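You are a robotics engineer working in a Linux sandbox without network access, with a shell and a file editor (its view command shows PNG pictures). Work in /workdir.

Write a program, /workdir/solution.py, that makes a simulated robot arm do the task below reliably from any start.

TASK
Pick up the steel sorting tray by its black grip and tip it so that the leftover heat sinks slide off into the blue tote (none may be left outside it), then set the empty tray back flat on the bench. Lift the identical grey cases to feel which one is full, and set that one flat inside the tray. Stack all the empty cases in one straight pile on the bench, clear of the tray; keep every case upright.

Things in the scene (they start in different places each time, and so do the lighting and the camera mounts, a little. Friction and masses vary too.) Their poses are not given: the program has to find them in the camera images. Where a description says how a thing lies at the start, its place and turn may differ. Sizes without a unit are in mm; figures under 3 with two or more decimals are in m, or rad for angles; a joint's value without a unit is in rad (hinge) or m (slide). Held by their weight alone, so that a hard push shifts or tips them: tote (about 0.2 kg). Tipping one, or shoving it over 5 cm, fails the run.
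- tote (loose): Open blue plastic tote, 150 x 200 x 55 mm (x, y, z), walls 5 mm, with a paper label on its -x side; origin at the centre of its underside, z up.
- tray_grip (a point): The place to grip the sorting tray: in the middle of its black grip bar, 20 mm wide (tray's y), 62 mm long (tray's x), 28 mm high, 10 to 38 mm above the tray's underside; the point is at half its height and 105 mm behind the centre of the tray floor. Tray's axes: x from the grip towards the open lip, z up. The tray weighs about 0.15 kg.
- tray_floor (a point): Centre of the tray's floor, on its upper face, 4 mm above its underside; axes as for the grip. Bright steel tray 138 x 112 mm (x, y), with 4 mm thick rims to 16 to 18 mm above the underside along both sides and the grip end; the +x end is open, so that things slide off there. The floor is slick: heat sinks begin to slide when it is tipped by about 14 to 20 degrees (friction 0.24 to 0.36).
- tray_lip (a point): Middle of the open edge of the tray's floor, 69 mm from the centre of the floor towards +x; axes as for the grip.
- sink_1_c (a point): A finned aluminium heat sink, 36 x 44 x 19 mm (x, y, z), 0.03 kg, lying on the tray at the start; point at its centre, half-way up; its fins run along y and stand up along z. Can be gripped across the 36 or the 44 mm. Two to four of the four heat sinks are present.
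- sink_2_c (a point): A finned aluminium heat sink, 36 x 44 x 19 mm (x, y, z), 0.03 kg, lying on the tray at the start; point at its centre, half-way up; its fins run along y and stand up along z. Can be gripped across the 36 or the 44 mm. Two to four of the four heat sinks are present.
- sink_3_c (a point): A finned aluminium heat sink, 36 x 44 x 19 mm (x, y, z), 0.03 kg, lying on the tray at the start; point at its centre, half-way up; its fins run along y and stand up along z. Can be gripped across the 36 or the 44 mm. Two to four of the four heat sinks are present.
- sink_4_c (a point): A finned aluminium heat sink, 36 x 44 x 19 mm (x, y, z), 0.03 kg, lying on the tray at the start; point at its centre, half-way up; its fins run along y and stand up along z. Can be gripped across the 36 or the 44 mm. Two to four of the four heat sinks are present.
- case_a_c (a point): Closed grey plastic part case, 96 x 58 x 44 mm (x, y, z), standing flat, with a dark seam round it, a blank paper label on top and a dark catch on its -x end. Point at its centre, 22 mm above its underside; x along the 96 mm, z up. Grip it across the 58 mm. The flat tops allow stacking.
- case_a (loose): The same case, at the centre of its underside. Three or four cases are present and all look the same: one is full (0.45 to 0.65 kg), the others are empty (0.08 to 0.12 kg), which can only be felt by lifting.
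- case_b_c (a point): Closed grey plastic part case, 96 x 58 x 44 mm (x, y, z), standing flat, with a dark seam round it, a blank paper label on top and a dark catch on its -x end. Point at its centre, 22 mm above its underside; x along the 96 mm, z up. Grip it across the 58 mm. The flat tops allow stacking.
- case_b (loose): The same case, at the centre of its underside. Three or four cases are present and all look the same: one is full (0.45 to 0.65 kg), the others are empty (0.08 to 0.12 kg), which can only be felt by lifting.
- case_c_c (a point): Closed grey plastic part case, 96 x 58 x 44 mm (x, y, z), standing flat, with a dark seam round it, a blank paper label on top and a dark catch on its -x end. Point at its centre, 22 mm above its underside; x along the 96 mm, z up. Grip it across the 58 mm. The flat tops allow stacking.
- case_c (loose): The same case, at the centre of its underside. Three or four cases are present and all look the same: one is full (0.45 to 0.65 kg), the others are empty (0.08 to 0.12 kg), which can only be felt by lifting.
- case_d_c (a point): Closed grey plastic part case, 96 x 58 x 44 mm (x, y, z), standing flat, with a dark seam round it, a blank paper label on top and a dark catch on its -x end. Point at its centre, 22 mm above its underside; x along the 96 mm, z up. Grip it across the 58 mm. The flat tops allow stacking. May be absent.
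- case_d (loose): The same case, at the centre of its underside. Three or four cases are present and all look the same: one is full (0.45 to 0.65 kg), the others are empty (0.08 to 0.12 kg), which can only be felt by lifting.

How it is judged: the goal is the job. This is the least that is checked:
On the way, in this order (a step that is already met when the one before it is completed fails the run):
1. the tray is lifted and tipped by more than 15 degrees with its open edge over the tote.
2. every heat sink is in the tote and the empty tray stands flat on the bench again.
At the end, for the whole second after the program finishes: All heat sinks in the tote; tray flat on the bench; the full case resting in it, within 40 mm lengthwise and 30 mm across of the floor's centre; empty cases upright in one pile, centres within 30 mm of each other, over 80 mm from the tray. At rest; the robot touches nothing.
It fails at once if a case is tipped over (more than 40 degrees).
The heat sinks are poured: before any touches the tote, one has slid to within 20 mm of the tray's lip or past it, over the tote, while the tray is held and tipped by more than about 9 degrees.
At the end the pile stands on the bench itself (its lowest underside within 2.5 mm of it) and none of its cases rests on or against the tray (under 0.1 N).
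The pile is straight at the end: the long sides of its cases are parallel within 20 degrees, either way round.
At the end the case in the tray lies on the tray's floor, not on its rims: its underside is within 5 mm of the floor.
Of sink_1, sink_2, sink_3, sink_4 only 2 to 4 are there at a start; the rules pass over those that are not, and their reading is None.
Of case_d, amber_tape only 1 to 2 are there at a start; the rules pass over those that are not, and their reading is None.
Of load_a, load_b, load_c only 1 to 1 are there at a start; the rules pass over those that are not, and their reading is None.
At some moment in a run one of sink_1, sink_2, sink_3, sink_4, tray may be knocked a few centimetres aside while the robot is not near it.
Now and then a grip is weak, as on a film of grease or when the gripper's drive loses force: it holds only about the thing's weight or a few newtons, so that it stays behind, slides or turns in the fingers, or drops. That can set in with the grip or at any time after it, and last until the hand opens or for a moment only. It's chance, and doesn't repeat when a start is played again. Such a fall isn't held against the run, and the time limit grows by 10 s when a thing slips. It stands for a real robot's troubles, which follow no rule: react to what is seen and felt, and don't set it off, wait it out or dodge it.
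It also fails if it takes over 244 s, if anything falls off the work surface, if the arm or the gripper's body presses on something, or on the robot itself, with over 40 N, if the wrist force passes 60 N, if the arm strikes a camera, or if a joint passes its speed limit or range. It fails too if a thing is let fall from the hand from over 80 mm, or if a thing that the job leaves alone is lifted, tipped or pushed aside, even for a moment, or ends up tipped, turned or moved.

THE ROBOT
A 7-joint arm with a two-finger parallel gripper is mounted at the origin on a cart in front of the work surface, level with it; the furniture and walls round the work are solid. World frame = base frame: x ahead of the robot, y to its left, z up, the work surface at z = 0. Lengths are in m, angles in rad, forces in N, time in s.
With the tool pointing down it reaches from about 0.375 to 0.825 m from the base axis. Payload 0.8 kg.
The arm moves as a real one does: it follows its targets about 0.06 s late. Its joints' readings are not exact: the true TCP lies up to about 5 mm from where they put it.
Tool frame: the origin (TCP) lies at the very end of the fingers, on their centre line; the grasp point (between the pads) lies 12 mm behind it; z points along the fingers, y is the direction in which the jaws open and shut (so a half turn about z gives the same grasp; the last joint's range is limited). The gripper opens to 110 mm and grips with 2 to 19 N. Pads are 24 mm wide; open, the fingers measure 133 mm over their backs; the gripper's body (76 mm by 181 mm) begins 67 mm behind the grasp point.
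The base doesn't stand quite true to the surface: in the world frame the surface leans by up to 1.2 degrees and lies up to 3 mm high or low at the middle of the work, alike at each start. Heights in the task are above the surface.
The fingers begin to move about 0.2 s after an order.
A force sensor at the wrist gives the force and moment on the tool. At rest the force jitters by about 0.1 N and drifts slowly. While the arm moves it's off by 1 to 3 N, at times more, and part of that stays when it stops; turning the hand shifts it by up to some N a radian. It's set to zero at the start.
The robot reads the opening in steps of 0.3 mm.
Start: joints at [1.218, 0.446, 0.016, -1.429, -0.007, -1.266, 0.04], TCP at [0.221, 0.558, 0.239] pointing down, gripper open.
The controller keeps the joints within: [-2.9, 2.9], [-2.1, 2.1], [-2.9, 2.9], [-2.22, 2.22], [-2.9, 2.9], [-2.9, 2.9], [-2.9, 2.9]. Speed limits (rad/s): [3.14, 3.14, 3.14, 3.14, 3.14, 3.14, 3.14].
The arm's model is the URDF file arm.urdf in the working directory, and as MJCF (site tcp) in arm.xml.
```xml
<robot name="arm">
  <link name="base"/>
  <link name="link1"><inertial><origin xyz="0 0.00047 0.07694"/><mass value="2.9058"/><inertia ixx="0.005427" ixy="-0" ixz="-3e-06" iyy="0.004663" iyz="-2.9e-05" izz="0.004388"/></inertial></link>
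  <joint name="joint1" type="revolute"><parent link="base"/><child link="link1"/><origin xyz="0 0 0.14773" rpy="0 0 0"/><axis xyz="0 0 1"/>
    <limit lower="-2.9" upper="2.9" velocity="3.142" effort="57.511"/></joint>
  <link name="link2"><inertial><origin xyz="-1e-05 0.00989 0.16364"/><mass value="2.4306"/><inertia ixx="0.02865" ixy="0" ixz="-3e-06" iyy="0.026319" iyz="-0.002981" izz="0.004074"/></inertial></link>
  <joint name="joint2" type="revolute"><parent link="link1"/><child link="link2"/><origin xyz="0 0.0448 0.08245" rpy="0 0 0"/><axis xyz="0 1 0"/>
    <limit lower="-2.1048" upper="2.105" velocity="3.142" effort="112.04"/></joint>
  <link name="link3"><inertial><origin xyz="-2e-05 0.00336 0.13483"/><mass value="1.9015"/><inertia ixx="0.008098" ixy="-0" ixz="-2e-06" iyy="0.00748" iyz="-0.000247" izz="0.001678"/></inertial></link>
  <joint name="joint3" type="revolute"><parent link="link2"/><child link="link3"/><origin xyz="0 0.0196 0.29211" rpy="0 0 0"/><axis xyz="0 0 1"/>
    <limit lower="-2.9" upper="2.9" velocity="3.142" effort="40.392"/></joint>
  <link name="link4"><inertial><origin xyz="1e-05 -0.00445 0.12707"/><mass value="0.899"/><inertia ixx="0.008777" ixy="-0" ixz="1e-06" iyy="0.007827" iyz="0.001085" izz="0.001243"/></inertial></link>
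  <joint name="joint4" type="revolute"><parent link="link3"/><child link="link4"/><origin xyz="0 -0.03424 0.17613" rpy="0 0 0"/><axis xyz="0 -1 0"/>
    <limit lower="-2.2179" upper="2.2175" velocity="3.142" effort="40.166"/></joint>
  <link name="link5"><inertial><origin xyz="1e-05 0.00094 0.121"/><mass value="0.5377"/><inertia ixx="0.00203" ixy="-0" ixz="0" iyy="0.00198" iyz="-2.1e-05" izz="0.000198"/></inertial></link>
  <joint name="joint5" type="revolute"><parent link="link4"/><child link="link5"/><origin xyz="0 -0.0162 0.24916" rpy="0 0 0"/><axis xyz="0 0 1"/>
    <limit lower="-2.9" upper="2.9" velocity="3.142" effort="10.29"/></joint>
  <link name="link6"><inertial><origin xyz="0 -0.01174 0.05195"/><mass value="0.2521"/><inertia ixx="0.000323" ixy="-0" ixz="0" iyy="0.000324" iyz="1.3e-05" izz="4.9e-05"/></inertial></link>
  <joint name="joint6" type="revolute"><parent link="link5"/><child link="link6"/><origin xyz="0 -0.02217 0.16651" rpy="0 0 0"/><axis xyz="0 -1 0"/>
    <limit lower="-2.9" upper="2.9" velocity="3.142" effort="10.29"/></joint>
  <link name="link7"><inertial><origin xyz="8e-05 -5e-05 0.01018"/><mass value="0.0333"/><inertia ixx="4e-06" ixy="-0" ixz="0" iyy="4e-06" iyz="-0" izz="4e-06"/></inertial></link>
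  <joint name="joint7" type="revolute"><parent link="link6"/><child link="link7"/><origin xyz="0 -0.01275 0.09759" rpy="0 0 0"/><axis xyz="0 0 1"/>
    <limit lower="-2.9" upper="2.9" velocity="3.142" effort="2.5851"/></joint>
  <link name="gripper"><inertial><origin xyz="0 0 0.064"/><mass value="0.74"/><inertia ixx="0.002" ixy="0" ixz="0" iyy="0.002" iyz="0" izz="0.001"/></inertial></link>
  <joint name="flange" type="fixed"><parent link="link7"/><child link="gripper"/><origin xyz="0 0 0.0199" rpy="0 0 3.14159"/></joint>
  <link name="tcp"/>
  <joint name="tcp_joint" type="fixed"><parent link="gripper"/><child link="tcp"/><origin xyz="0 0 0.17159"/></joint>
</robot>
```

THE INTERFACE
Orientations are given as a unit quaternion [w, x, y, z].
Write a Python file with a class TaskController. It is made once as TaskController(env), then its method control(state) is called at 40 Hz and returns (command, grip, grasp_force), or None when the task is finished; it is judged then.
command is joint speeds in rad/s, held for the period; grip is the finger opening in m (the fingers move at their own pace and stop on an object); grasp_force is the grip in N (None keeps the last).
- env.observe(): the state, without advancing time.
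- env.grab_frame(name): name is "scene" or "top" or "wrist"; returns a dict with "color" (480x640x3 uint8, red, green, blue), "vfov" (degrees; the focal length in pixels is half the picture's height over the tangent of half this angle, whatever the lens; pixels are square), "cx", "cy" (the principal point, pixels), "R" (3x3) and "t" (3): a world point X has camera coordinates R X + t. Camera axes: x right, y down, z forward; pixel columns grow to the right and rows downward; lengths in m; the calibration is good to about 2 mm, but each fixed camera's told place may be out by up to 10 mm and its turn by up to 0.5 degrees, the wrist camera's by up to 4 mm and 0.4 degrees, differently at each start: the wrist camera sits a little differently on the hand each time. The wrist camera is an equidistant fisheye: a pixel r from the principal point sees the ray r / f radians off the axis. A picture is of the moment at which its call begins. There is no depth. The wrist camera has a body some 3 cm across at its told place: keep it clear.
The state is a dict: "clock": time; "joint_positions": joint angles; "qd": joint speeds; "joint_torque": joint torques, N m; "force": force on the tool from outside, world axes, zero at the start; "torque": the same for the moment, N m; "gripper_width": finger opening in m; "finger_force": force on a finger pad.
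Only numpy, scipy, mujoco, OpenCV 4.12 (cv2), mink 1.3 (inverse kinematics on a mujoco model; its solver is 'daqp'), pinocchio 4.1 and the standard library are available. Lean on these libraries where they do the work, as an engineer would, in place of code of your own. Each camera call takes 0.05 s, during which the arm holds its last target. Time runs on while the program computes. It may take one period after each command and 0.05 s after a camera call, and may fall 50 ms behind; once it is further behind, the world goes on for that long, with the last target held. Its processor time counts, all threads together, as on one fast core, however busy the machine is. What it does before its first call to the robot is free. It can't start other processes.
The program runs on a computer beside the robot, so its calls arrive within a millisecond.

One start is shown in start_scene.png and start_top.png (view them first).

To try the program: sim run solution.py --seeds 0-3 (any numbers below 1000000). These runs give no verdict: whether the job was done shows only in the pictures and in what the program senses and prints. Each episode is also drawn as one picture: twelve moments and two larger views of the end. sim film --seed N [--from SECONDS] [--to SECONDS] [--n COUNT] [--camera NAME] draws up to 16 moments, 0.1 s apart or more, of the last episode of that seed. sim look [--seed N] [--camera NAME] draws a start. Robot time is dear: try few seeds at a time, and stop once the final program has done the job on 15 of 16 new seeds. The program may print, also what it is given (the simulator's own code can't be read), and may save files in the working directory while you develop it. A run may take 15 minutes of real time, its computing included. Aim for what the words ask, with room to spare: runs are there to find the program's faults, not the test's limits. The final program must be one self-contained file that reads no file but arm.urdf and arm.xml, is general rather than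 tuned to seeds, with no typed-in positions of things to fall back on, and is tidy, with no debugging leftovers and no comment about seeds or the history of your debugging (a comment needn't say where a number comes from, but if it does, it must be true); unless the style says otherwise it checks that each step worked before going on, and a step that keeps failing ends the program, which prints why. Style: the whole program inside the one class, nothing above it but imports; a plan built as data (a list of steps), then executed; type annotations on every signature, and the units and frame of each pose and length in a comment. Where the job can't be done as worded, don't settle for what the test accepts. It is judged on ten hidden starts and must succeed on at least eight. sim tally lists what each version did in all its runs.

View /workdir/start_scene.png

View /workdir/start_top.png

```bash
cd /workdir; ls -la; cat arm.xml; sim --help; sim run --help; sim look --help; sim film --help; nproc; python -V
```

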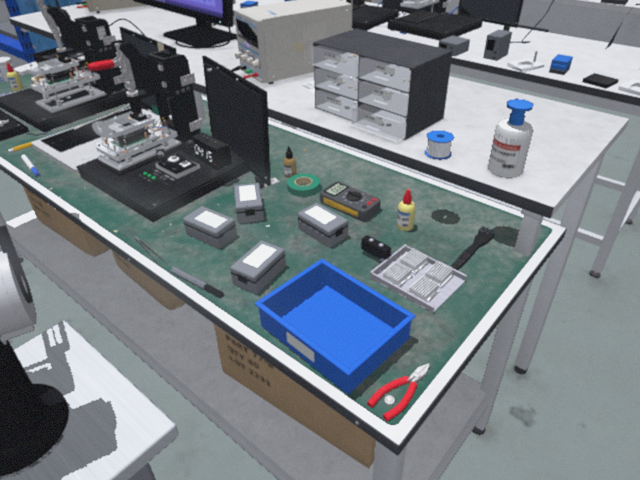

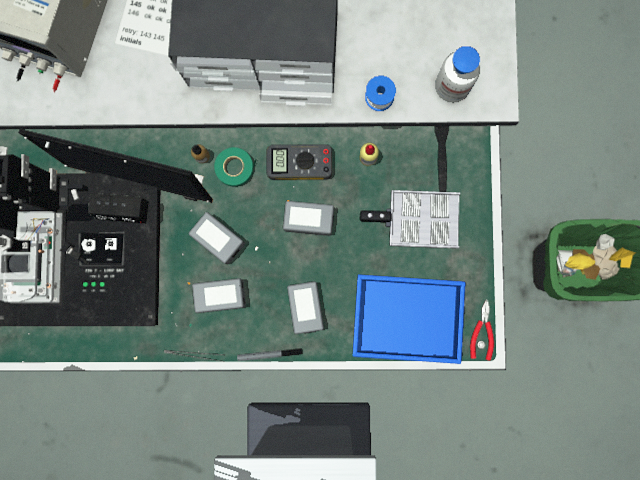

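```text
total 1036
drwxr-xr-x  3 agent agent   4096 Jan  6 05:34 .
drwxr-xr-x 23 root  root    4096 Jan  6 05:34 ..
-rw-r--r--  1 agent agent   3439 Jan  1  1970 arm.urdf
-rw-r--r--  1 agent agent   2380 Jan  1  1970 arm.xml
drwxr-xr-x  2 agent agent   4096 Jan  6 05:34 pics
-rw-r--r--  1 agent agent 541470 Jan  1  1970 start_scene.png
-rw-r--r--  1 agent agent 493464 Jan  1  1970 start_top.png
<mujoco model="arm">
  <compiler angle="radian" eulerseq="XYZ"/>
  <worldbody>
    <body name="link1" pos="0 0 0.14773" euler="0 0 0">
      <joint name="joint1" axis="0 0 1" range="-2.9 2.9" armature="0.985"/>
      <inertial pos="0 0.00047 0.07694" mass="2.9058" fullinertia="0.005427 0.004663 0.004388 -0 -3e-06 -2.9e-05"/>
      <body name="link2" pos="0 0.0448 0.08245" euler="0 0 0">
        <joint name="joint2" axis="0 1 0" range="-2.1048 2.105" armature="2.48"/>
        <inertial pos="-1e-05 0.00989 0.16364" mass="2.4306" fullinertia="0.02865 0.026319 0.004074 0 -3e-06 -0.002981"/>
        <body name="link3" pos="0 0.0196 0.29211" euler="0 0 0">
          <joint name="joint3" axis="0 0 1" range="-2.9 2.9" armature="0.626"/>
          <inertial pos="-2e-05 0.00336 0.13483" mass="1.9015" fullinertia="0.008098 0.00748 0.001678 -0 -2e-06 -0.000247"/>
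          <body name="link4" pos="0 -0.03424 0.17613" euler="0 0 0">
            <joint name="joint4" axis="0 -1 0" range="-2.2179 2.2175" armature="0.624"/>
            <inertial pos="1e-05 -0.00445 0.12707" mass="0.899" fullinertia="0.008777 0.007827 0.001243 -0 1e-06 0.001085"/>
            <body name="link5" pos="0 -0.0162 0.24916" euler="0 0 0">
              <joint name="joint5" axis="0 0 1" range="-2.9 2.9" armature="0.0406"/>
              <inertial pos="1e-05 0.00094 0.121" mass="0.5377" fullinertia="0.00203 0.00198 0.000198 -0 0 -2.1e-05"/>
              <body name="link6" pos="0 -0.02217 0.16651" euler="0 0 0">
                <joint name="joint6" axis="0 -1 0" range="-2.9 2.9" armature="0.0382"/>
                <inertial pos="0 -0.01174 0.05195" mass="0.2521" fullinertia="0.000323 0.000324 4.9e-05 -0 0 1.3e-05"/>
                <body name="link7" pos="0 -0.01275 0.09759" euler="0 0 0">
                  <joint name="joint7" axis="0 0 1" range="-2.9 2.9" armature="0.00488"/>
                  <inertial pos="8e-05 -5e-05 0.01018" mass="0.0333" fullinertia="4e-06 4e-06 4e-06 -0 0 -0"/>
                  <body name="gripper" pos="0 0 0.0199" euler="0 0 3.14159">
                    <inertial pos="0 0 0.064" mass="0.74" diaginertia="0.002 0.002 0.001"/>
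                    <site name="tcp" pos="0 0 0.17159"/>
                  </body>
                </body>
              </body>
            </body>
          </body>
        </body>
      </body>
    </body>
  </worldbody>
</mujoco>usage: sim [-h] {run,look,film,tally} ...

positional arguments:
  {run,look,film,tally}

options:
  -h, --help            show this help message and exit
usage: sim run [-h] [--seeds SEEDS] [--film] program

positional arguments:
  program

options:
  -h, --help     show this help message and exit
  --seeds SEEDS
  --film
usage: sim look [-h] [--seed SEED] [--camera CAMERA]

options:
  -h, --help       show this help message and exit
  --seed SEED
  --camera CAMERA
usage: sim film [-h] [--seed SEED] [--from START] [--to STOP] [--n N]
                [--camera CAMERA]

options:
  -h, --help       show this help message and exit
  --seed SEED
  --from START
  --to STOP
  --n N
  --camera CAMERA
4
Python 3.13.15
```

```bash
cd /workdir; for s in 0 1 2 3 4 5 6 7 8 9 10 11; do sim look --seed $s --camera top; done; sim look --seed 0 --camera wrist; ls pics; sim tally
```

```text
picture: /workdir/pics/look_1.png
picture: /workdir/pics/look_2.png
picture: /workdir/pics/look_3.png
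picture: /workdir/pics/look_4.png
picture: /workdir/pics/look_5.png
picture: /workdir/pics/look_6.png
picture: /workdir/pics/look_7.png
picture: /workdir/pics/look_8.png
picture: /workdir/pics/look_9.png
picture: /workdir/pics/look_10.png
picture: /workdir/pics/look_11.png
picture: /workdir/pics/look_12.png
picture: /workdir/pics/look_13.png
look_1.png
look_10.png
look_11.png
look_12.png
look_13.png
look_2.png
look_3.png
look_4.png
look_5.png
look_6.png
look_7.png
look_8.png
look_9.png
no runs yet
```

```bash
cd /workdir; python -c "
import cv2,numpy as np
im=[cv2.imread(f'pics/look_{i}.png') for i in range(1,13)]
print(im[0].shape)
im=[cv2.resize(i[100:390,120:540],None,fx=1.5,fy=1.5,interpolation=cv2.INTER_CUBIC) for i in im]
cv2.imwrite('m.png',np.vstack([np.hstack(im[i:i+3]) for i in range(0,12,3)]))"
```

View /workdir/m.png

View /workdir/pics/look_13.png

```text
(480, 640, 3)
```

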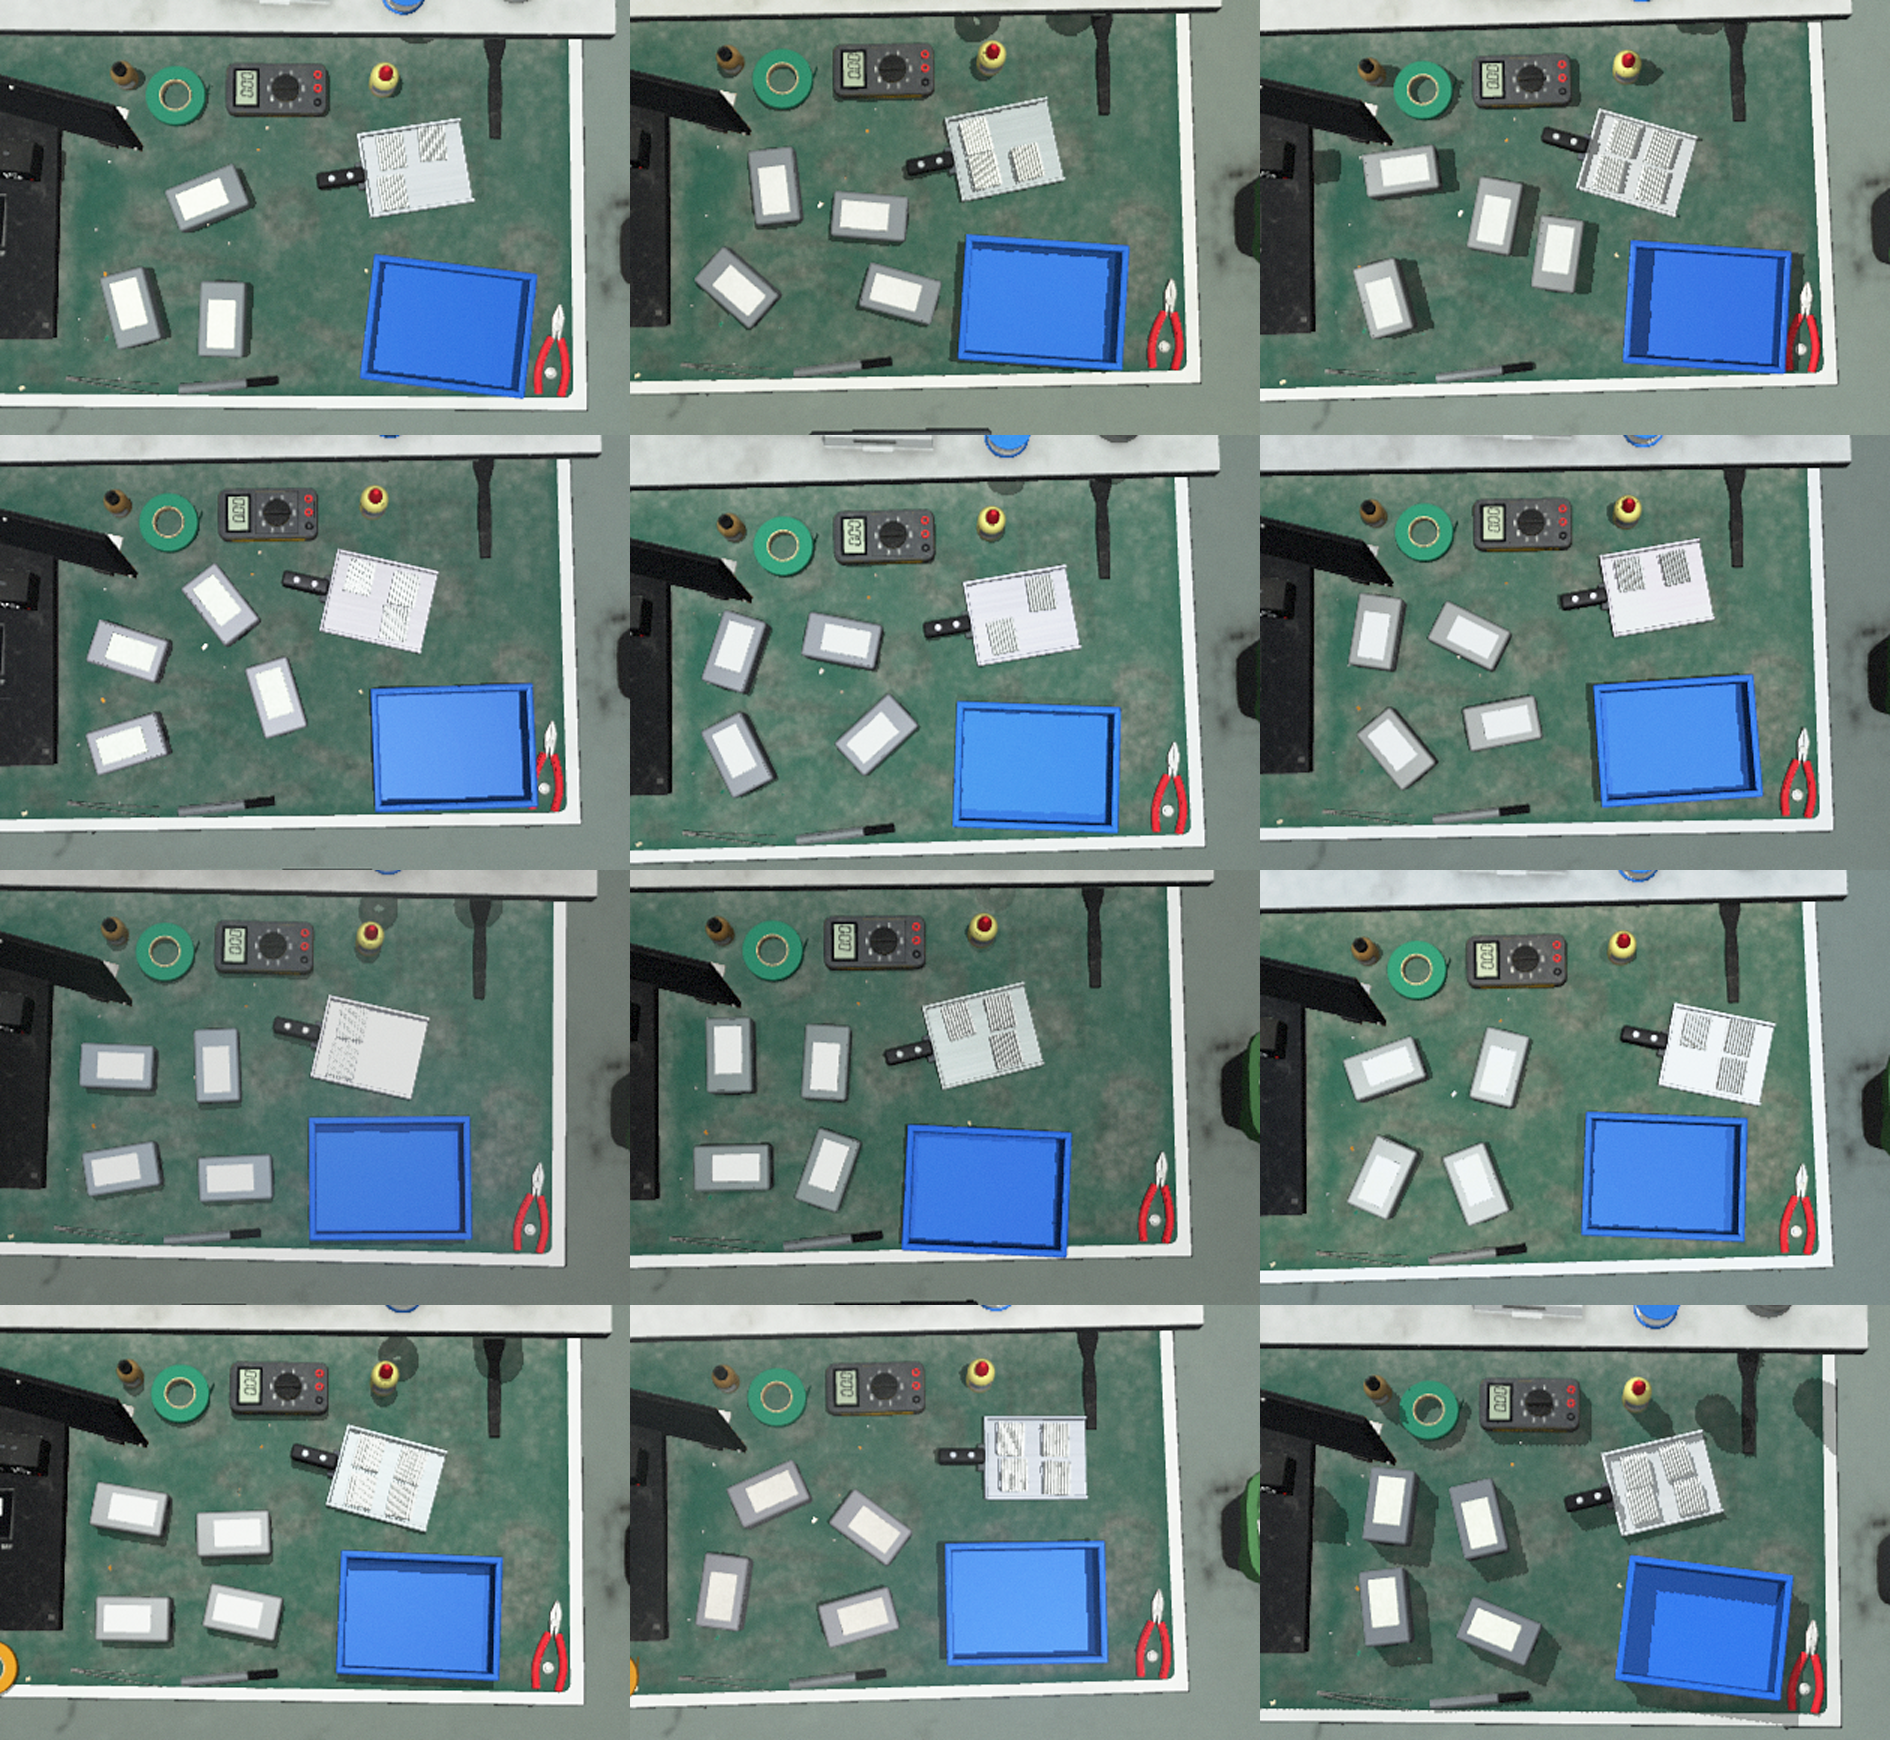

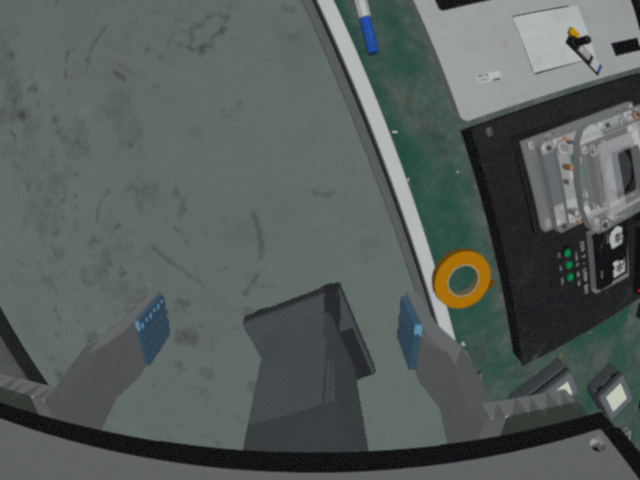

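```bash
cd /workdir; mkdir -p d; cat > probe.py <<'E'
import numpy as np, pickle, time, mujoco, os
class TaskController:
    def __init__(s, env):
        s.env=env
    def control(s, st):
        fr={n:s.env.grab_frame(n) for n in ('top','scene','wrist')}
        np.set_printoptions(precision=4,suppress=True)
        m=mujoco.MjModel.from_xml_path('arm.xml');d=mujoco.MjData(m);d.qpos[:]=st['joint_positions'];mujoco.mj_forward(m,d)
        p=d.site_xpos[0];R=d.site_xmat[0].reshape(3,3)
        print(st);print(p,R)
        for n,f in fr.items():
            Rc=np.array(f['R']);c=-Rc.T@f['t']
            print(n,f['vfov'],f['cx'],f['cy'],c,Rc,list(f))
        print('cam in tool',R.T@(c-p),R.T@Rc.T)
        k=int(abs(fr['top']['t'][0])*1e7)
        print(k)
        pickle.dump((st,fr),open(f'd/start_{k}.pkl','wb'))
        return None
E
time sim run probe.py --seeds 0-1; ls d
```

```text
seed 0: ran (1.45 s)
  peaks (forces smoothed over 0.04 s; joint_speed as a share of its limit): {'wrist_N': 0.01, 'joint_speed': 0.0}
  printed:
    {'clock': 0.0, 'joint_positions': array([ 1.2182,  0.4468,  0.0157, -1.4301, -0.0068, -1.2663,  0.0404]), 'qd': array([-0.0012, -0.0004, -0.0007, -0.0005,  0.0008,  0.0028, -0.0001]), 'joint_torque': array([ -0.3276, -16.7   ,  -0.6634,   6.9792,  -0.3539,   0.012 ,
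             0.0204]), 'force': array([0., 0., 0.]), 'torque': array([-0.0014, -0.0009, -0.0021]), 'finger_force': 0.0, 'gripper_width': 0.109888}
    [0.2205 0.5576 0.2378] [[ 0.3679  0.9298 -0.0008]
     [ 0.9298 -0.3679 -0.0013]
     [-0.0015 -0.0002 -1.    ]]
    top 38.493674417211786 326.7255403248285 249.83033818726403 [ 0.4904 -0.0475  1.3614] [[-0.0001 -1.      0.0058]
     [-0.9984 -0.0002 -0.0557]
     [ 0.0557 -0.0058 -0.9984]] ['color', 'vfov', 'cx', 'cy', 'R', 't']
    scene 51.10282543111554 326.0768914873679 236.98466737266344 [-0.0125 -0.5901  0.6207] [[ 0.6528 -0.7565 -0.0391]
     [-0.4823 -0.3753 -0.7915]
     [ 0.5841  0.5356 -0.6099]] ['color', 'vfov', 'cx', 'cy', 'R', 't']
    wrist 65.70646984690485 319.47170196872145 241.25552224301217 [0.2675 0.6251 0.3885] [[ 0.9303 -0.3667 -0.0008]
     [-0.35   -0.8885  0.2968]
     [-0.1096 -0.2758 -0.9549]] ['color', 'vfov', 'cx', 'cy', 'R', 't']
    cam in tool [ 0.0798  0.0188 -0.1508] [[ 0.0013 -0.9554 -0.2953]
     [ 1.      0.0015 -0.0002]
     [ 0.0006 -0.2953  0.9554]]
    554151
seed 1: ran (1.45 s)
  peaks (forces smoothed over 0.04 s; joint_speed as a share of its limit): {'wrist_N': 0.01, 'joint_speed': 0.0}
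  printed:
    {'clock': 0.0, 'joint_positions': array([ 1.2182,  0.4468,  0.0157, -1.4301, -0.0068, -1.2662,  0.0404]), 'qd': array([-0.0011,  0.    ,  0.0012,  0.0004,  0.001 ,  0.002 ,  0.0002]), 'joint_torque': array([ -0.3246, -16.6777,  -0.6527,   7.0058,  -0.334 ,   0.0206,
             0.02  ]), 'force': array([0., 0., 0.]), 'torque': array([ 0.0021, -0.0048,  0.0014]), 'finger_force': 0.0, 'gripper_width': 0.109888}
    [0.2205 0.5576 0.2377] [[ 0.3679  0.9299 -0.0008]
     [ 0.9299 -0.3679 -0.0013]
     [-0.0015 -0.0002 -1.    ]]
    top 38.493674417211786 326.7255403248285 249.83033818726403 [ 0.4851 -0.0567  1.3539] [[-0.019  -0.9998  0.0078]
     [-0.9993  0.0188 -0.0316]
     [ 0.0314 -0.0084 -0.9995]] ['color', 'vfov', 'cx', 'cy', 'R', 't']
    scene 51.10282543111554 326.0768914873679 236.98466737266344 [ 0.0053 -0.5706  0.6191] [[ 0.6609 -0.7504 -0.0134]
     [-0.4601 -0.391  -0.7972]
     [ 0.5929  0.533  -0.6036]] ['color', 'vfov', 'cx', 'cy', 'R', 't']
    wrist 65.70646984690485 319.47170196872145 241.25552224301217 [0.2675 0.6251 0.3885] [[ 0.9303 -0.3667 -0.0008]
     [-0.35   -0.8885  0.2968]
     [-0.1096 -0.2758 -0.9549]] ['color', 'vfov', 'cx', 'cy', 'R', 't']
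    cam in tool [ 0.0798  0.0188 -0.1508] [[ 0.0013 -0.9554 -0.2953]
     [ 1.      0.0014 -0.0002]
     [ 0.0006 -0.2953  0.9554]]
    581139
2 run
start_554151.pkl
start_581139.pkl

real	0m4.110s
user	0m0.033s
sys	0m0.007s
```

```bash
cd /workdir; cat > probe.py <<'E'
import numpy as np, pickle, time, mujoco, mink
from scipy.spatial.transform import Rotation as Rot, Slerp
class TaskController:
    def __init__(s, env):
        s.env=env
        s.m=mujoco.MjModel.from_xml_path('arm.xml'); s.c=mink.Configuration(s.m)
        s.t=mink.FrameTask('tcp','site',1.0,0.5,lm_damping=0.0); s.po=mink.PostureTask(s.m,cost=np.array([0,0,1,0,.3,0,0])*0.01)
        s.g=s.run(); s.log=[]; s.fr=[]
    def control(s, st):
        s.st=st
        r=next(s.g,None)
        s.log.append((st,s.c.q.copy()))
        if r is None: pickle.dump((s.log,s.fr),open(f'd/probe_{s.k}.pkl','wb'))
        return r
    def snap(s):
        s.fr.append((s.st,{n:s.env.grab_frame(n) for n in ('top','scene','wrist')}))
    def move(s,p,yaw,T,guard=None):
        X=s.c.get_transform_frame_to_world('tcp','site').as_matrix()
        R=Rot.from_euler('z',yaw)*Rot.from_euler('x',np.pi)
        sl=Slerp([0,1],Rot.concatenate([Rot.from_matrix(X[:3,:3]),R]))
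        n=int(T*40); f0=s.st['force'][2]
        for i in range(1,n+1):
            u=i/n
            if not guard: u=u**3*(10-15*u+6*u*u)
            Y=np.eye(4);Y[:3,:3]=sl(u).as_matrix();Y[:3,3]=X[:3,3]+(np.array(p)-X[:3,3])*u
            s.t.set_target(mink.SE3.from_matrix(Y)); q0=s.c.q.copy()
            for _ in range(2): s.c.integrate_inplace(mink.solve_ik(s.c,[s.t,s.po],1.0,'daqp',1e-6),1.0)
            yield (s.c.q-q0)*40,s.w,19
            if guard and s.st['force'][2]-f0>guard: print('touch',Y[:3,3]);break
        for i in range(20): yield np.zeros(7),s.w,19
    def run(s):
        s.w=0.11
        s.c.update(s.st['joint_positions']); s.po.set_target(np.zeros(7))
        s.snap(); s.k=int(abs(s.fr[0][1]['top']['t'][0])*1e7)
        yield from s.move([.25,.5,.36],1.0,1.2)
        yield from s.move([.45,.1,.34],0,2.0); s.snap()
        yield from s.move([.48,.06,.2],0,1.2); s.snap()
        yield from s.move([.52,.1,.2],-1.57,1.8); s.snap()
        yield from s.move([.58,.05,.13],0,1.8); s.snap()
        yield from s.move([.62,-.17,.16],-1.57,1.8); s.snap()
        s.w=0.0
        yield from s.move([.62,-.13,.09],-1.57,1.0); s.snap()
        yield from s.move([.45,-.2,.2],-1.57,1.5); s.snap()
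        yield from s.move([.5,-.05,.1],-1.57,1.5)
        yield from s.move([.5,-.05,.02],-1.57,1.0)
        yield from s.move([.5,-.05,-.015],-1.57,2.4,4);s.snap()
        yield from s.move([.5,-.05,.05],-1.57,.7)
E
time sim run probe.py --seeds 0; python -c "
import pickle,cv2,numpy as np
log,fr=pickle.load(open('d/probe_554151.pkl','rb'))
im=[f['wrist']['color'][:,:,::-1] for s,f in fr[1:8]]+[fr[5][1]['top']['color'][:,:,::-1],fr[5][1]['scene']['color'][:,:,::-1]]
cv2.imwrite('m.png',np.vstack([np.hstack(im[i:i+3]) for i in range(0,9,3)]))
np.set_printoptions(precision=4,suppress=True,linewidth=200)
for s,q in log[::20]+log[-85:-40]: print(round(s['clock'],2),s['joint_positions']-q,s['force'].round(2),s['torque'].round(3),round(s['gripper_width'],4),round(s['finger_force'],1))
"
```

View /workdir/m.png

```text
seed 0: ran (25.8 s)
  peaks (forces smoothed over 0.04 s; joint_speed as a share of its limit): {'wrist_N': 12.25, 'joint_speed': 0.55}
  printed:
    touch [ 0.5       -0.05      -0.0040625]
seed 0 drawn, picture: /workdir/pics/film_3_0.png
1 run
0.0 [-0.0108 -0.0023  0.0157 -0.0028 -0.0071  0.0004  0.0055] [0. 0. 0.] [-0.001 -0.001 -0.002] 0.1099 0.0
0.65 [ 0.0116  0.0174  0.0006 -0.0095 -0.0003  0.0252 -0.0126] [-0.32  0.99 -0.08] [0.008 0.001 0.004] 0.1099 0.0
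1.15 [ 0.0045  0.0027 -0.0003 -0.0049 -0.0002  0.0108 -0.0048] [ 0.39 -0.13  0.18] [-0.023 -0.011 -0.002] 0.1099 0.0
1.65 [ 0.0001 -0.0006 -0.0003  0.0009 -0.0001 -0.     -0.0001] [-0.01  0.3  -0.07] [-0.     0.    -0.003] 0.1099 0.0
2.15 [ 0.0113  0.0102 -0.0003  0.0222 -0.0001 -0.0048 -0.006 ] [-0.41  1.01 -0.22] [0.042 0.011 0.001] 0.1099 0.0
2.65 [ 0.0538  0.0236 -0.0004  0.0359 -0.0001 -0.0082 -0.0118] [ 0.29  0.25 -0.07] [ 0.008  0.007 -0.003] 0.1099 0.0
3.15 [ 0.0603 -0.0035 -0.0004  0.0043 -0.0002 -0.0034  0.0001] [ 0.82 -0.21 -0.51] [-0.029 -0.022 -0.004] 0.1099 0.0
3.65 [ 0.0082 -0.0093 -0.0004 -0.0083 -0.0002 -0.0005 -0.0004] [ 0.22 -0.67 -0.39] [-0.042 -0.024 -0.004] 0.1099 0.0
4.15 [-0.0003 -0.0011 -0.0003  0.0005 -0.0002  0.     -0.    ] [ 0.12 -0.16  0.01] [-0.026 -0.01  -0.004] 0.1099 0.0
4.8 [ 0.008  -0.0075 -0.0003  0.0235 -0.0001 -0.0195  0.0075] [ 0.23 -0.3   0.36] [-0.011 -0.008 -0.005] 0.1099 0.0
5.3 [ 0.0101 -0.0168 -0.0004  0.0198 -0.0002 -0.0317  0.0104] [ 1.05 -0.66 -0.74] [-0.022 -0.023 -0.008] 0.1099 0.0
5.8 [ 0.0002 -0.0002 -0.0004  0.002  -0.0001  0.0002  0.0002] [ 0.46 -0.45 -0.2 ] [-0.026 -0.02  -0.009] 0.1099 0.0
6.45 [-0.0001 -0.0005 -0.0004  0.0006 -0.0002  0.0002 -0.005 ] [ 0.51 -0.36 -0.16] [-0.023 -0.019 -0.004] 0.1099 0.0
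6.95 [-0.0093 -0.0081 -0.0003 -0.0155 -0.0002  0.0033 -0.0998] [ 0.02 -0.79  0.36] [-0.038 -0.012 -0.009] 0.1099 0.0
7.45 [-0.0098 -0.0091 -0.0004 -0.0173 -0.0002  0.0041 -0.1209] [ 0.04 -0.46 -0.11] [-0.055 -0.011 -0.022] 0.1099 0.0
7.95 [-0.0062 -0.0036 -0.0003 -0.0097 -0.0002  0.0021 -0.0259] [-0.27 -1.06  0.01] [-0.06   0.012 -0.025] 0.1099 0.0
8.45 [-0.0005 -0.0009 -0.0003 -0.0001 -0.0002  0.0003 -0.0002] [-0.29 -1.16  0.27] [-0.059  0.017 -0.013] 0.1099 0.0
9.1 [ 0.0053 -0.0045 -0.0003 -0.0001 -0.0001 -0.004   0.0379] [-0.44 -1.23 -0.1 ] [-0.056  0.024 -0.015] 0.1099 0.0
9.6 [ 0.0139 -0.014  -0.0003 -0.0041 -0.0001 -0.0095  0.1297] [ 1.13 -1.65  1.05] [-0.049  0.001 -0.006] 0.1099 0.0
10.1 [ 0.0105 -0.0097 -0.0003 -0.004  -0.0002 -0.0061  0.0914] [ 0.96 -0.62  0.08] [-0.032 -0.025  0.   ] 0.1099 0.0
10.6 [ 0.0037 -0.0004 -0.0004  0.0009 -0.0001 -0.0008  0.0017] [ 0.65 -0.4   0.21] [-0.019 -0.021 -0.009] 0.1099 0.0
11.1 [-0.     -0.0004 -0.0003  0.0009 -0.0002 -0.0001 -0.    ] [ 0.4  -0.51 -0.03] [-0.018 -0.015 -0.002] 0.1099 0.0
11.75 [ 0.0194 -0.0028 -0.0003 -0.0055 -0.0002  0.0061 -0.0585] [ 0.56 -1.05  0.07] [-0.006 -0.007 -0.008] 0.1099 0.0
12.25 [ 0.0279 -0.0096 -0.0003 -0.0189 -0.0002  0.0127 -0.0961] [ 0.32  0.07 -0.18] [-0.046  0.004 -0.011] 0.1099 0.0
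12.75 [ 0.0075 -0.0056 -0.0003 -0.0084 -0.0003  0.0066 -0.0355] [-0.71 -1.61  0.54] [-0.069  0.009 -0.01 ] 0.1099 0.0
13.25 [-0.0005 -0.001  -0.0003  0.0009 -0.0001  0.0003 -0.0002] [-0.02 -1.22  0.05] [-0.061  0.011 -0.008] 0.1099 0.0
13.9 [-0.0052 -0.003  -0.0004  0.0099 -0.0002 -0.0091 -0.003 ] [-0.72 -1.41  0.27] [-0.064  0.037 -0.005] 0.1099 0.0
14.4 [-0.0062 -0.0064 -0.0002  0.0101 -0.0002 -0.0157 -0.0066] [ 0.33 -1.82 -0.38] [-0.06   0.005 -0.016] 0.0449 0.0
14.9 [ 0.0004 -0.0003 -0.0003  0.0008 -0.0002  0.0002  0.    ] [-0.16 -1.25 -0.13] [-0.062  0.012 -0.011] 0.0005 0.0
15.55 [ 0.0046  0.0099 -0.0003  0.0092 -0.0002  0.      0.0042] [ 0.17 -1.67 -0.66] [-0.059 -0.012 -0.019] 0.0005 0.0
16.05 [ 0.0191  0.0362  0.0004  0.0302 -0.0002  0.0084  0.0184] [ 0.07 -1.66 -0.12] [-0.047  0.009 -0.015] 0.0005 0.0
16.55 [ 0.0108  0.0127  0.0004  0.0082 -0.0002  0.0083  0.0112] [-0.69 -0.96  0.06] [-0.059  0.034 -0.011] 0.0005 0.0
17.05 [-0.     -0.0005  0.0004  0.0008 -0.0002  0.0002 -0.0001] [ 0.15 -1.36 -0.12] [-0.062  0.001 -0.011] 0.0005 0.0
17.7 [-0.0082 -0.0025  0.0003  0.0047 -0.0002 -0.0056 -0.0077] [-0.27 -1.55  0.02] [-0.082  0.019 -0.014] 0.0005 0.0
18.2 [-0.0307 -0.0148  0.0004  0.0099 -0.0002 -0.0217 -0.0302] [-0.62 -2.27 -0.68] [-0.069  0.014 -0.014] 0.0005 0.0
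18.7 [-0.012  -0.0094  0.0004  0.0004 -0.0001 -0.0086 -0.0133] [ 0.35 -1.24 -0.48] [-0.045  0.005 -0.016] 0.0005 0.0
19.2 [ 0.0002 -0.0008  0.0004  0.0002 -0.0002  0.0001  0.    ] [ 0.19 -1.48 -0.06] [-0.065  0.004 -0.016] 0.0005 0.0
19.7 [ 0.0001 -0.0075  0.0004  0.0055 -0.0002 -0.009   0.0001] [-0.15 -1.39  0.02] [-0.066  0.02  -0.013] 0.0005 0.0
20.2 [ 0.0001 -0.014   0.0004  0.0052 -0.0002 -0.0188  0.0001] [-0.14 -1.4  -0.02] [-0.051  0.015 -0.011] 0.0005 0.0
20.7 [ 0.0001 -0.     -0.0003  0.0009 -0.0002  0.0002  0.    ] [ 0.28 -1.11 -0.22] [-0.065 -0.001 -0.012] 0.0005 0.0
21.2 [ 0.0001 -0.0043 -0.0004  0.0021 -0.0002 -0.0023  0.    ] [ 0.03 -1.07  0.37] [-0.054  0.005 -0.01 ] 0.0005 0.0
21.7 [ 0.0001 -0.0027 -0.0004  0.0013 -0.0002 -0.0023  0.0001] [-0.23 -1.23 -0.19] [-0.05   0.009 -0.006] 0.0005 0.0
22.2 [ 0.0001 -0.0026 -0.0003  0.0013 -0.0002 -0.0023 -0.    ] [-0.07 -1.06 -0.18] [-0.053  0.016 -0.012] 0.0005 0.0
22.7 [ 0.0001 -0.0022 -0.0004  0.0014 -0.0003 -0.0022  0.0001] [-2.25 -0.16 11.51] [ 0.093  0.489 -0.017] 0.0005 5.9
23.35 [ 0.0001 -0.0011 -0.0004  0.0012 -0.0003 -0.0009  0.0001] [-2.41 -0.13 11.83] [ 0.109  0.539 -0.019] 0.0005 6.0
23.85 [ 0.0002  0.0101 -0.0004 -0.0077 -0.0003  0.0138  0.    ] [ 0.23 -0.78  0.52] [-0.052  0.005 -0.01 ] 0.0005 0.0
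24.35 [ 0.0001 -0.001  -0.0004  0.0004 -0.0002  0.0001  0.    ] [ 0.21 -1.29 -0.21] [-0.072  0.001 -0.014] 0.0005 0.0
22.25 [ 0.0001 -0.0026 -0.0003  0.0013 -0.0002 -0.0022  0.    ] [-0.4  -1.18 -0.08] [-0.051  0.017 -0.013] 0.0005 0.0
22.27 [ 0.0002 -0.0025 -0.0003  0.0013 -0.0002 -0.0022  0.0001] [-0.31 -1.08 -0.04] [-0.045  0.011 -0.011] 0.0005 0.0
22.3 [ 0.0001 -0.0026 -0.0004  0.0012 -0.0002 -0.0023  0.0001] [-0.03 -0.85 -0.02] [-0.052  0.006 -0.01 ] 0.0005 0.0
22.32 [ 0.0001 -0.0026 -0.0003  0.0013 -0.0002 -0.0022  0.0001] [ 0.03 -0.97 -0.06] [-0.052  0.008 -0.011] 0.0005 0.0
22.35 [ 0.0001 -0.0026 -0.0003  0.0013 -0.0002 -0.0022  0.0001] [-0.12 -0.74 -0.06] [-0.049  0.005 -0.011] 0.0005 0.0
22.38 [ 0.0001 -0.0026 -0.0004  0.0012 -0.0002 -0.0023  0.    ] [ 0.05 -0.72  0.09] [-0.053  0.01  -0.006] 0.0005 0.0
22.4 [ 0.0001 -0.0026 -0.0004  0.0012 -0.0003 -0.0023  0.    ] [-0.21 -0.83  0.08] [-0.042  0.011 -0.006] 0.0005 0.0
22.43 [ 0.0001 -0.0026 -0.0004  0.0012 -0.0002 -0.0023  0.    ] [ 0.18 -0.87  0.15] [-0.047  0.006 -0.01 ] 0.0005 0.0
22.45 [ 0.0001 -0.0026 -0.0004  0.0012 -0.0002 -0.0023  0.0001] [ 0.01 -0.91  0.1 ] [-0.054  0.006 -0.01 ] 0.0005 0.0
22.48 [ 0.0001 -0.0026 -0.0003  0.0013 -0.0002 -0.0022  0.0001] [ 0.14 -1.08 -0.02] [-0.049  0.006 -0.006] 0.0005 0.0
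22.5 [ 0.0001 -0.0026 -0.0004  0.0012 -0.0002 -0.0022  0.0001] [-0.04 -1.06  0.04] [-0.051  0.007 -0.014] 0.0005 0.0
22.52 [ 0.0002 -0.0026 -0.0003  0.0012 -0.0002 -0.0023  0.0001] [ 0.02 -1.   -0.03] [-0.055  0.003 -0.007] 0.0005 0.0
22.55 [ 0.0001 -0.0026 -0.0004  0.0012 -0.0002 -0.0023  0.    ] [-0.12 -1.23 -0.32] [-0.053  0.009 -0.013] 0.0005 0.0
22.57 [ 0.0001 -0.0026 -0.0003  0.0012 -0.0002 -0.0023  0.    ] [-0.2  -1.02  0.16] [-0.057  0.004 -0.011] 0.0005 0.0
22.6 [ 0.0001 -0.0026 -0.0004  0.0012 -0.0002 -0.0022  0.    ] [-0.33 -1.06  0.1 ] [-0.055  0.01  -0.009] 0.0005 0.0
22.62 [ 0.0001 -0.0026 -0.0003  0.0012 -0.0002 -0.0023  0.    ] [-0.18 -1.38 -0.06] [-0.053  0.012 -0.012] 0.0005 0.0
22.65 [ 0.0001 -0.0022 -0.0004  0.0013 -0.0003 -0.0022  0.0001] [-1.67 -0.55  9.25] [ 0.065  0.358 -0.017] 0.0005 4.6
22.68 [ 0.0002 -0.0022 -0.0004  0.0013 -0.0002 -0.0022  0.0001] [-1.88 -0.5  11.15] [ 0.103  0.41  -0.013] 0.0005 5.6
22.7 [ 0.0001 -0.0022 -0.0004  0.0014 -0.0003 -0.0022  0.0001] [-2.25 -0.16 11.51] [ 0.093  0.489 -0.017] 0.0005 5.9
22.73 [ 0.0002 -0.0021 -0.0004  0.0013 -0.0002 -0.0022  0.    ] [-2.41 -0.34 11.56] [ 0.092  0.514 -0.02 ] 0.0005 5.9
22.75 [ 0.0001 -0.0022 -0.0004  0.0014 -0.0002 -0.0022  0.    ] [-2.33 -0.15 11.67] [ 0.105  0.531 -0.013] 0.0005 5.9
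22.77 [ 0.0001 -0.0021 -0.0004  0.0014 -0.0002 -0.0022  0.0001] [-2.42 -0.28 11.65] [ 0.104  0.529 -0.019] 0.0005 5.9
22.8 [ 0.0001 -0.0022 -0.0004  0.0014 -0.0003 -0.0021  0.0001] [-2.45 -0.13 11.77] [ 0.103  0.538 -0.02 ] 0.0005 6.0
22.82 [ 0.0002 -0.0022 -0.0004  0.0013 -0.0002 -0.0022  0.0001] [-2.46  0.1  11.65] [ 0.105  0.541 -0.022] 0.0005 6.0
22.85 [ 0.0001 -0.0021 -0.0003  0.0013 -0.0003 -0.0022  0.0001] [-2.39 -0.11 11.79] [ 0.109  0.542 -0.024] 0.0005 6.0
22.88 [ 0.0001 -0.0021 -0.0004  0.0013 -0.0003 -0.0022  0.    ] [-2.62 -0.1  11.91] [ 0.1    0.541 -0.02 ] 0.0005 6.0
22.9 [ 0.0001 -0.0022 -0.0004  0.0014 -0.0003 -0.0022  0.    ] [-2.48 -0.27 11.8 ] [ 0.11   0.542 -0.015] 0.0005 6.0
22.93 [ 0.0001 -0.0022 -0.0004  0.0014 -0.0002 -0.0022  0.    ] [-2.35 -0.11 11.95] [ 0.105  0.541 -0.02 ] 0.0005 6.0
22.95 [ 0.0001 -0.0022 -0.0004  0.0013 -0.0003 -0.0022  0.0001] [-2.45 -0.17 11.85] [ 0.101  0.535 -0.017] 0.0005 6.0
22.98 [ 0.0002 -0.0022 -0.0004  0.0014 -0.0003 -0.0022  0.0001] [-2.36  0.01 11.9 ] [ 0.105  0.54  -0.018] 0.0005 6.0
23.0 [ 0.0001 -0.0021 -0.0003  0.0013 -0.0002 -0.0022  0.0001] [-2.43 -0.22 11.82] [ 0.098  0.538 -0.019] 0.0005 6.0
23.02 [ 0.0001 -0.0021 -0.0004  0.0014 -0.0002 -0.0021  0.0001] [-2.41 -0.12 11.89] [ 0.109  0.546 -0.015] 0.0005 6.0
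23.05 [ 0.0001 -0.0021 -0.0004  0.0013 -0.0002 -0.0022  0.0001] [-2.55 -0.16 11.97] [ 0.106  0.539 -0.022] 0.0005 6.0
23.07 [ 0.0001 -0.0022 -0.0004  0.0014 -0.0003 -0.0022  0.0001] [-2.34 -0.3  11.93] [ 0.111  0.538 -0.016] 0.0005 6.0
23.1 [ 0.0001 -0.0022 -0.0004  0.0014 -0.0002 -0.0022  0.    ] [-2.49 -0.07 11.78] [ 0.109  0.542 -0.021] 0.0005 6.0
23.12 [ 0.0001 -0.0022 -0.0004  0.0014 -0.0002 -0.0022  0.0001] [-2.57 -0.24 11.99] [ 0.106  0.536 -0.015] 0.0005 6.0
23.15 [ 0.0002 -0.0021 -0.0003  0.0014 -0.0003 -0.0021  0.0001] [-2.45 -0.13 11.73] [ 0.108  0.545 -0.018] 0.0005 6.0
23.32 [ 0.0001 -0.0018 -0.0004  0.0013 -0.0002 -0.0018  0.0001] [-2.63 -0.18 11.83] [ 0.108  0.542 -0.022] 0.0005 6.0
23.35 [ 0.0001 -0.0011 -0.0004  0.0012 -0.0003 -0.0009  0.0001] [-2.41 -0.13 11.83] [ 0.109  0.539 -0.019] 0.0005 6.0
23.38 [ 0.0002  0.0001 -0.0004  0.001  -0.0002  0.0005  0.    ] [-2.52 -0.07 11.73] [ 0.1    0.544 -0.022] 0.0005 6.0
23.4 [ 0.0001  0.0021 -0.0004  0.0006 -0.0002  0.0028  0.0001] [-2.44 -0.18 11.91] [ 0.111  0.545 -0.018] 0.0005 6.0
23.43 [ 0.0001  0.0048 -0.0004  0.0002 -0.0002  0.0059  0.    ] [-2.   -0.27 11.52] [ 0.095  0.472 -0.02 ] 0.0005 5.8
23.45 [ 0.0001  0.0081 -0.0004 -0.0004 -0.0003  0.0097  0.0001] [-0.14 -0.75  6.74] [ 0.012  0.05  -0.013] 0.0005 3.5
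23.48 [ 0.0001  0.0117 -0.0003 -0.0012 -0.0003  0.0137  0.    ] [ 1.32 -1.45 -0.19] [-0.06  -0.105 -0.013] 0.0005 0.0
23.5 [ 0.0001  0.0155 -0.0003 -0.0023 -0.0002  0.0157  0.    ] [-0.64 -0.72 -1.11] [-0.055  0.045 -0.012] 0.0005 0.0

real	0m40.155s
user	0m0.027s
sys	0m0.006s
```

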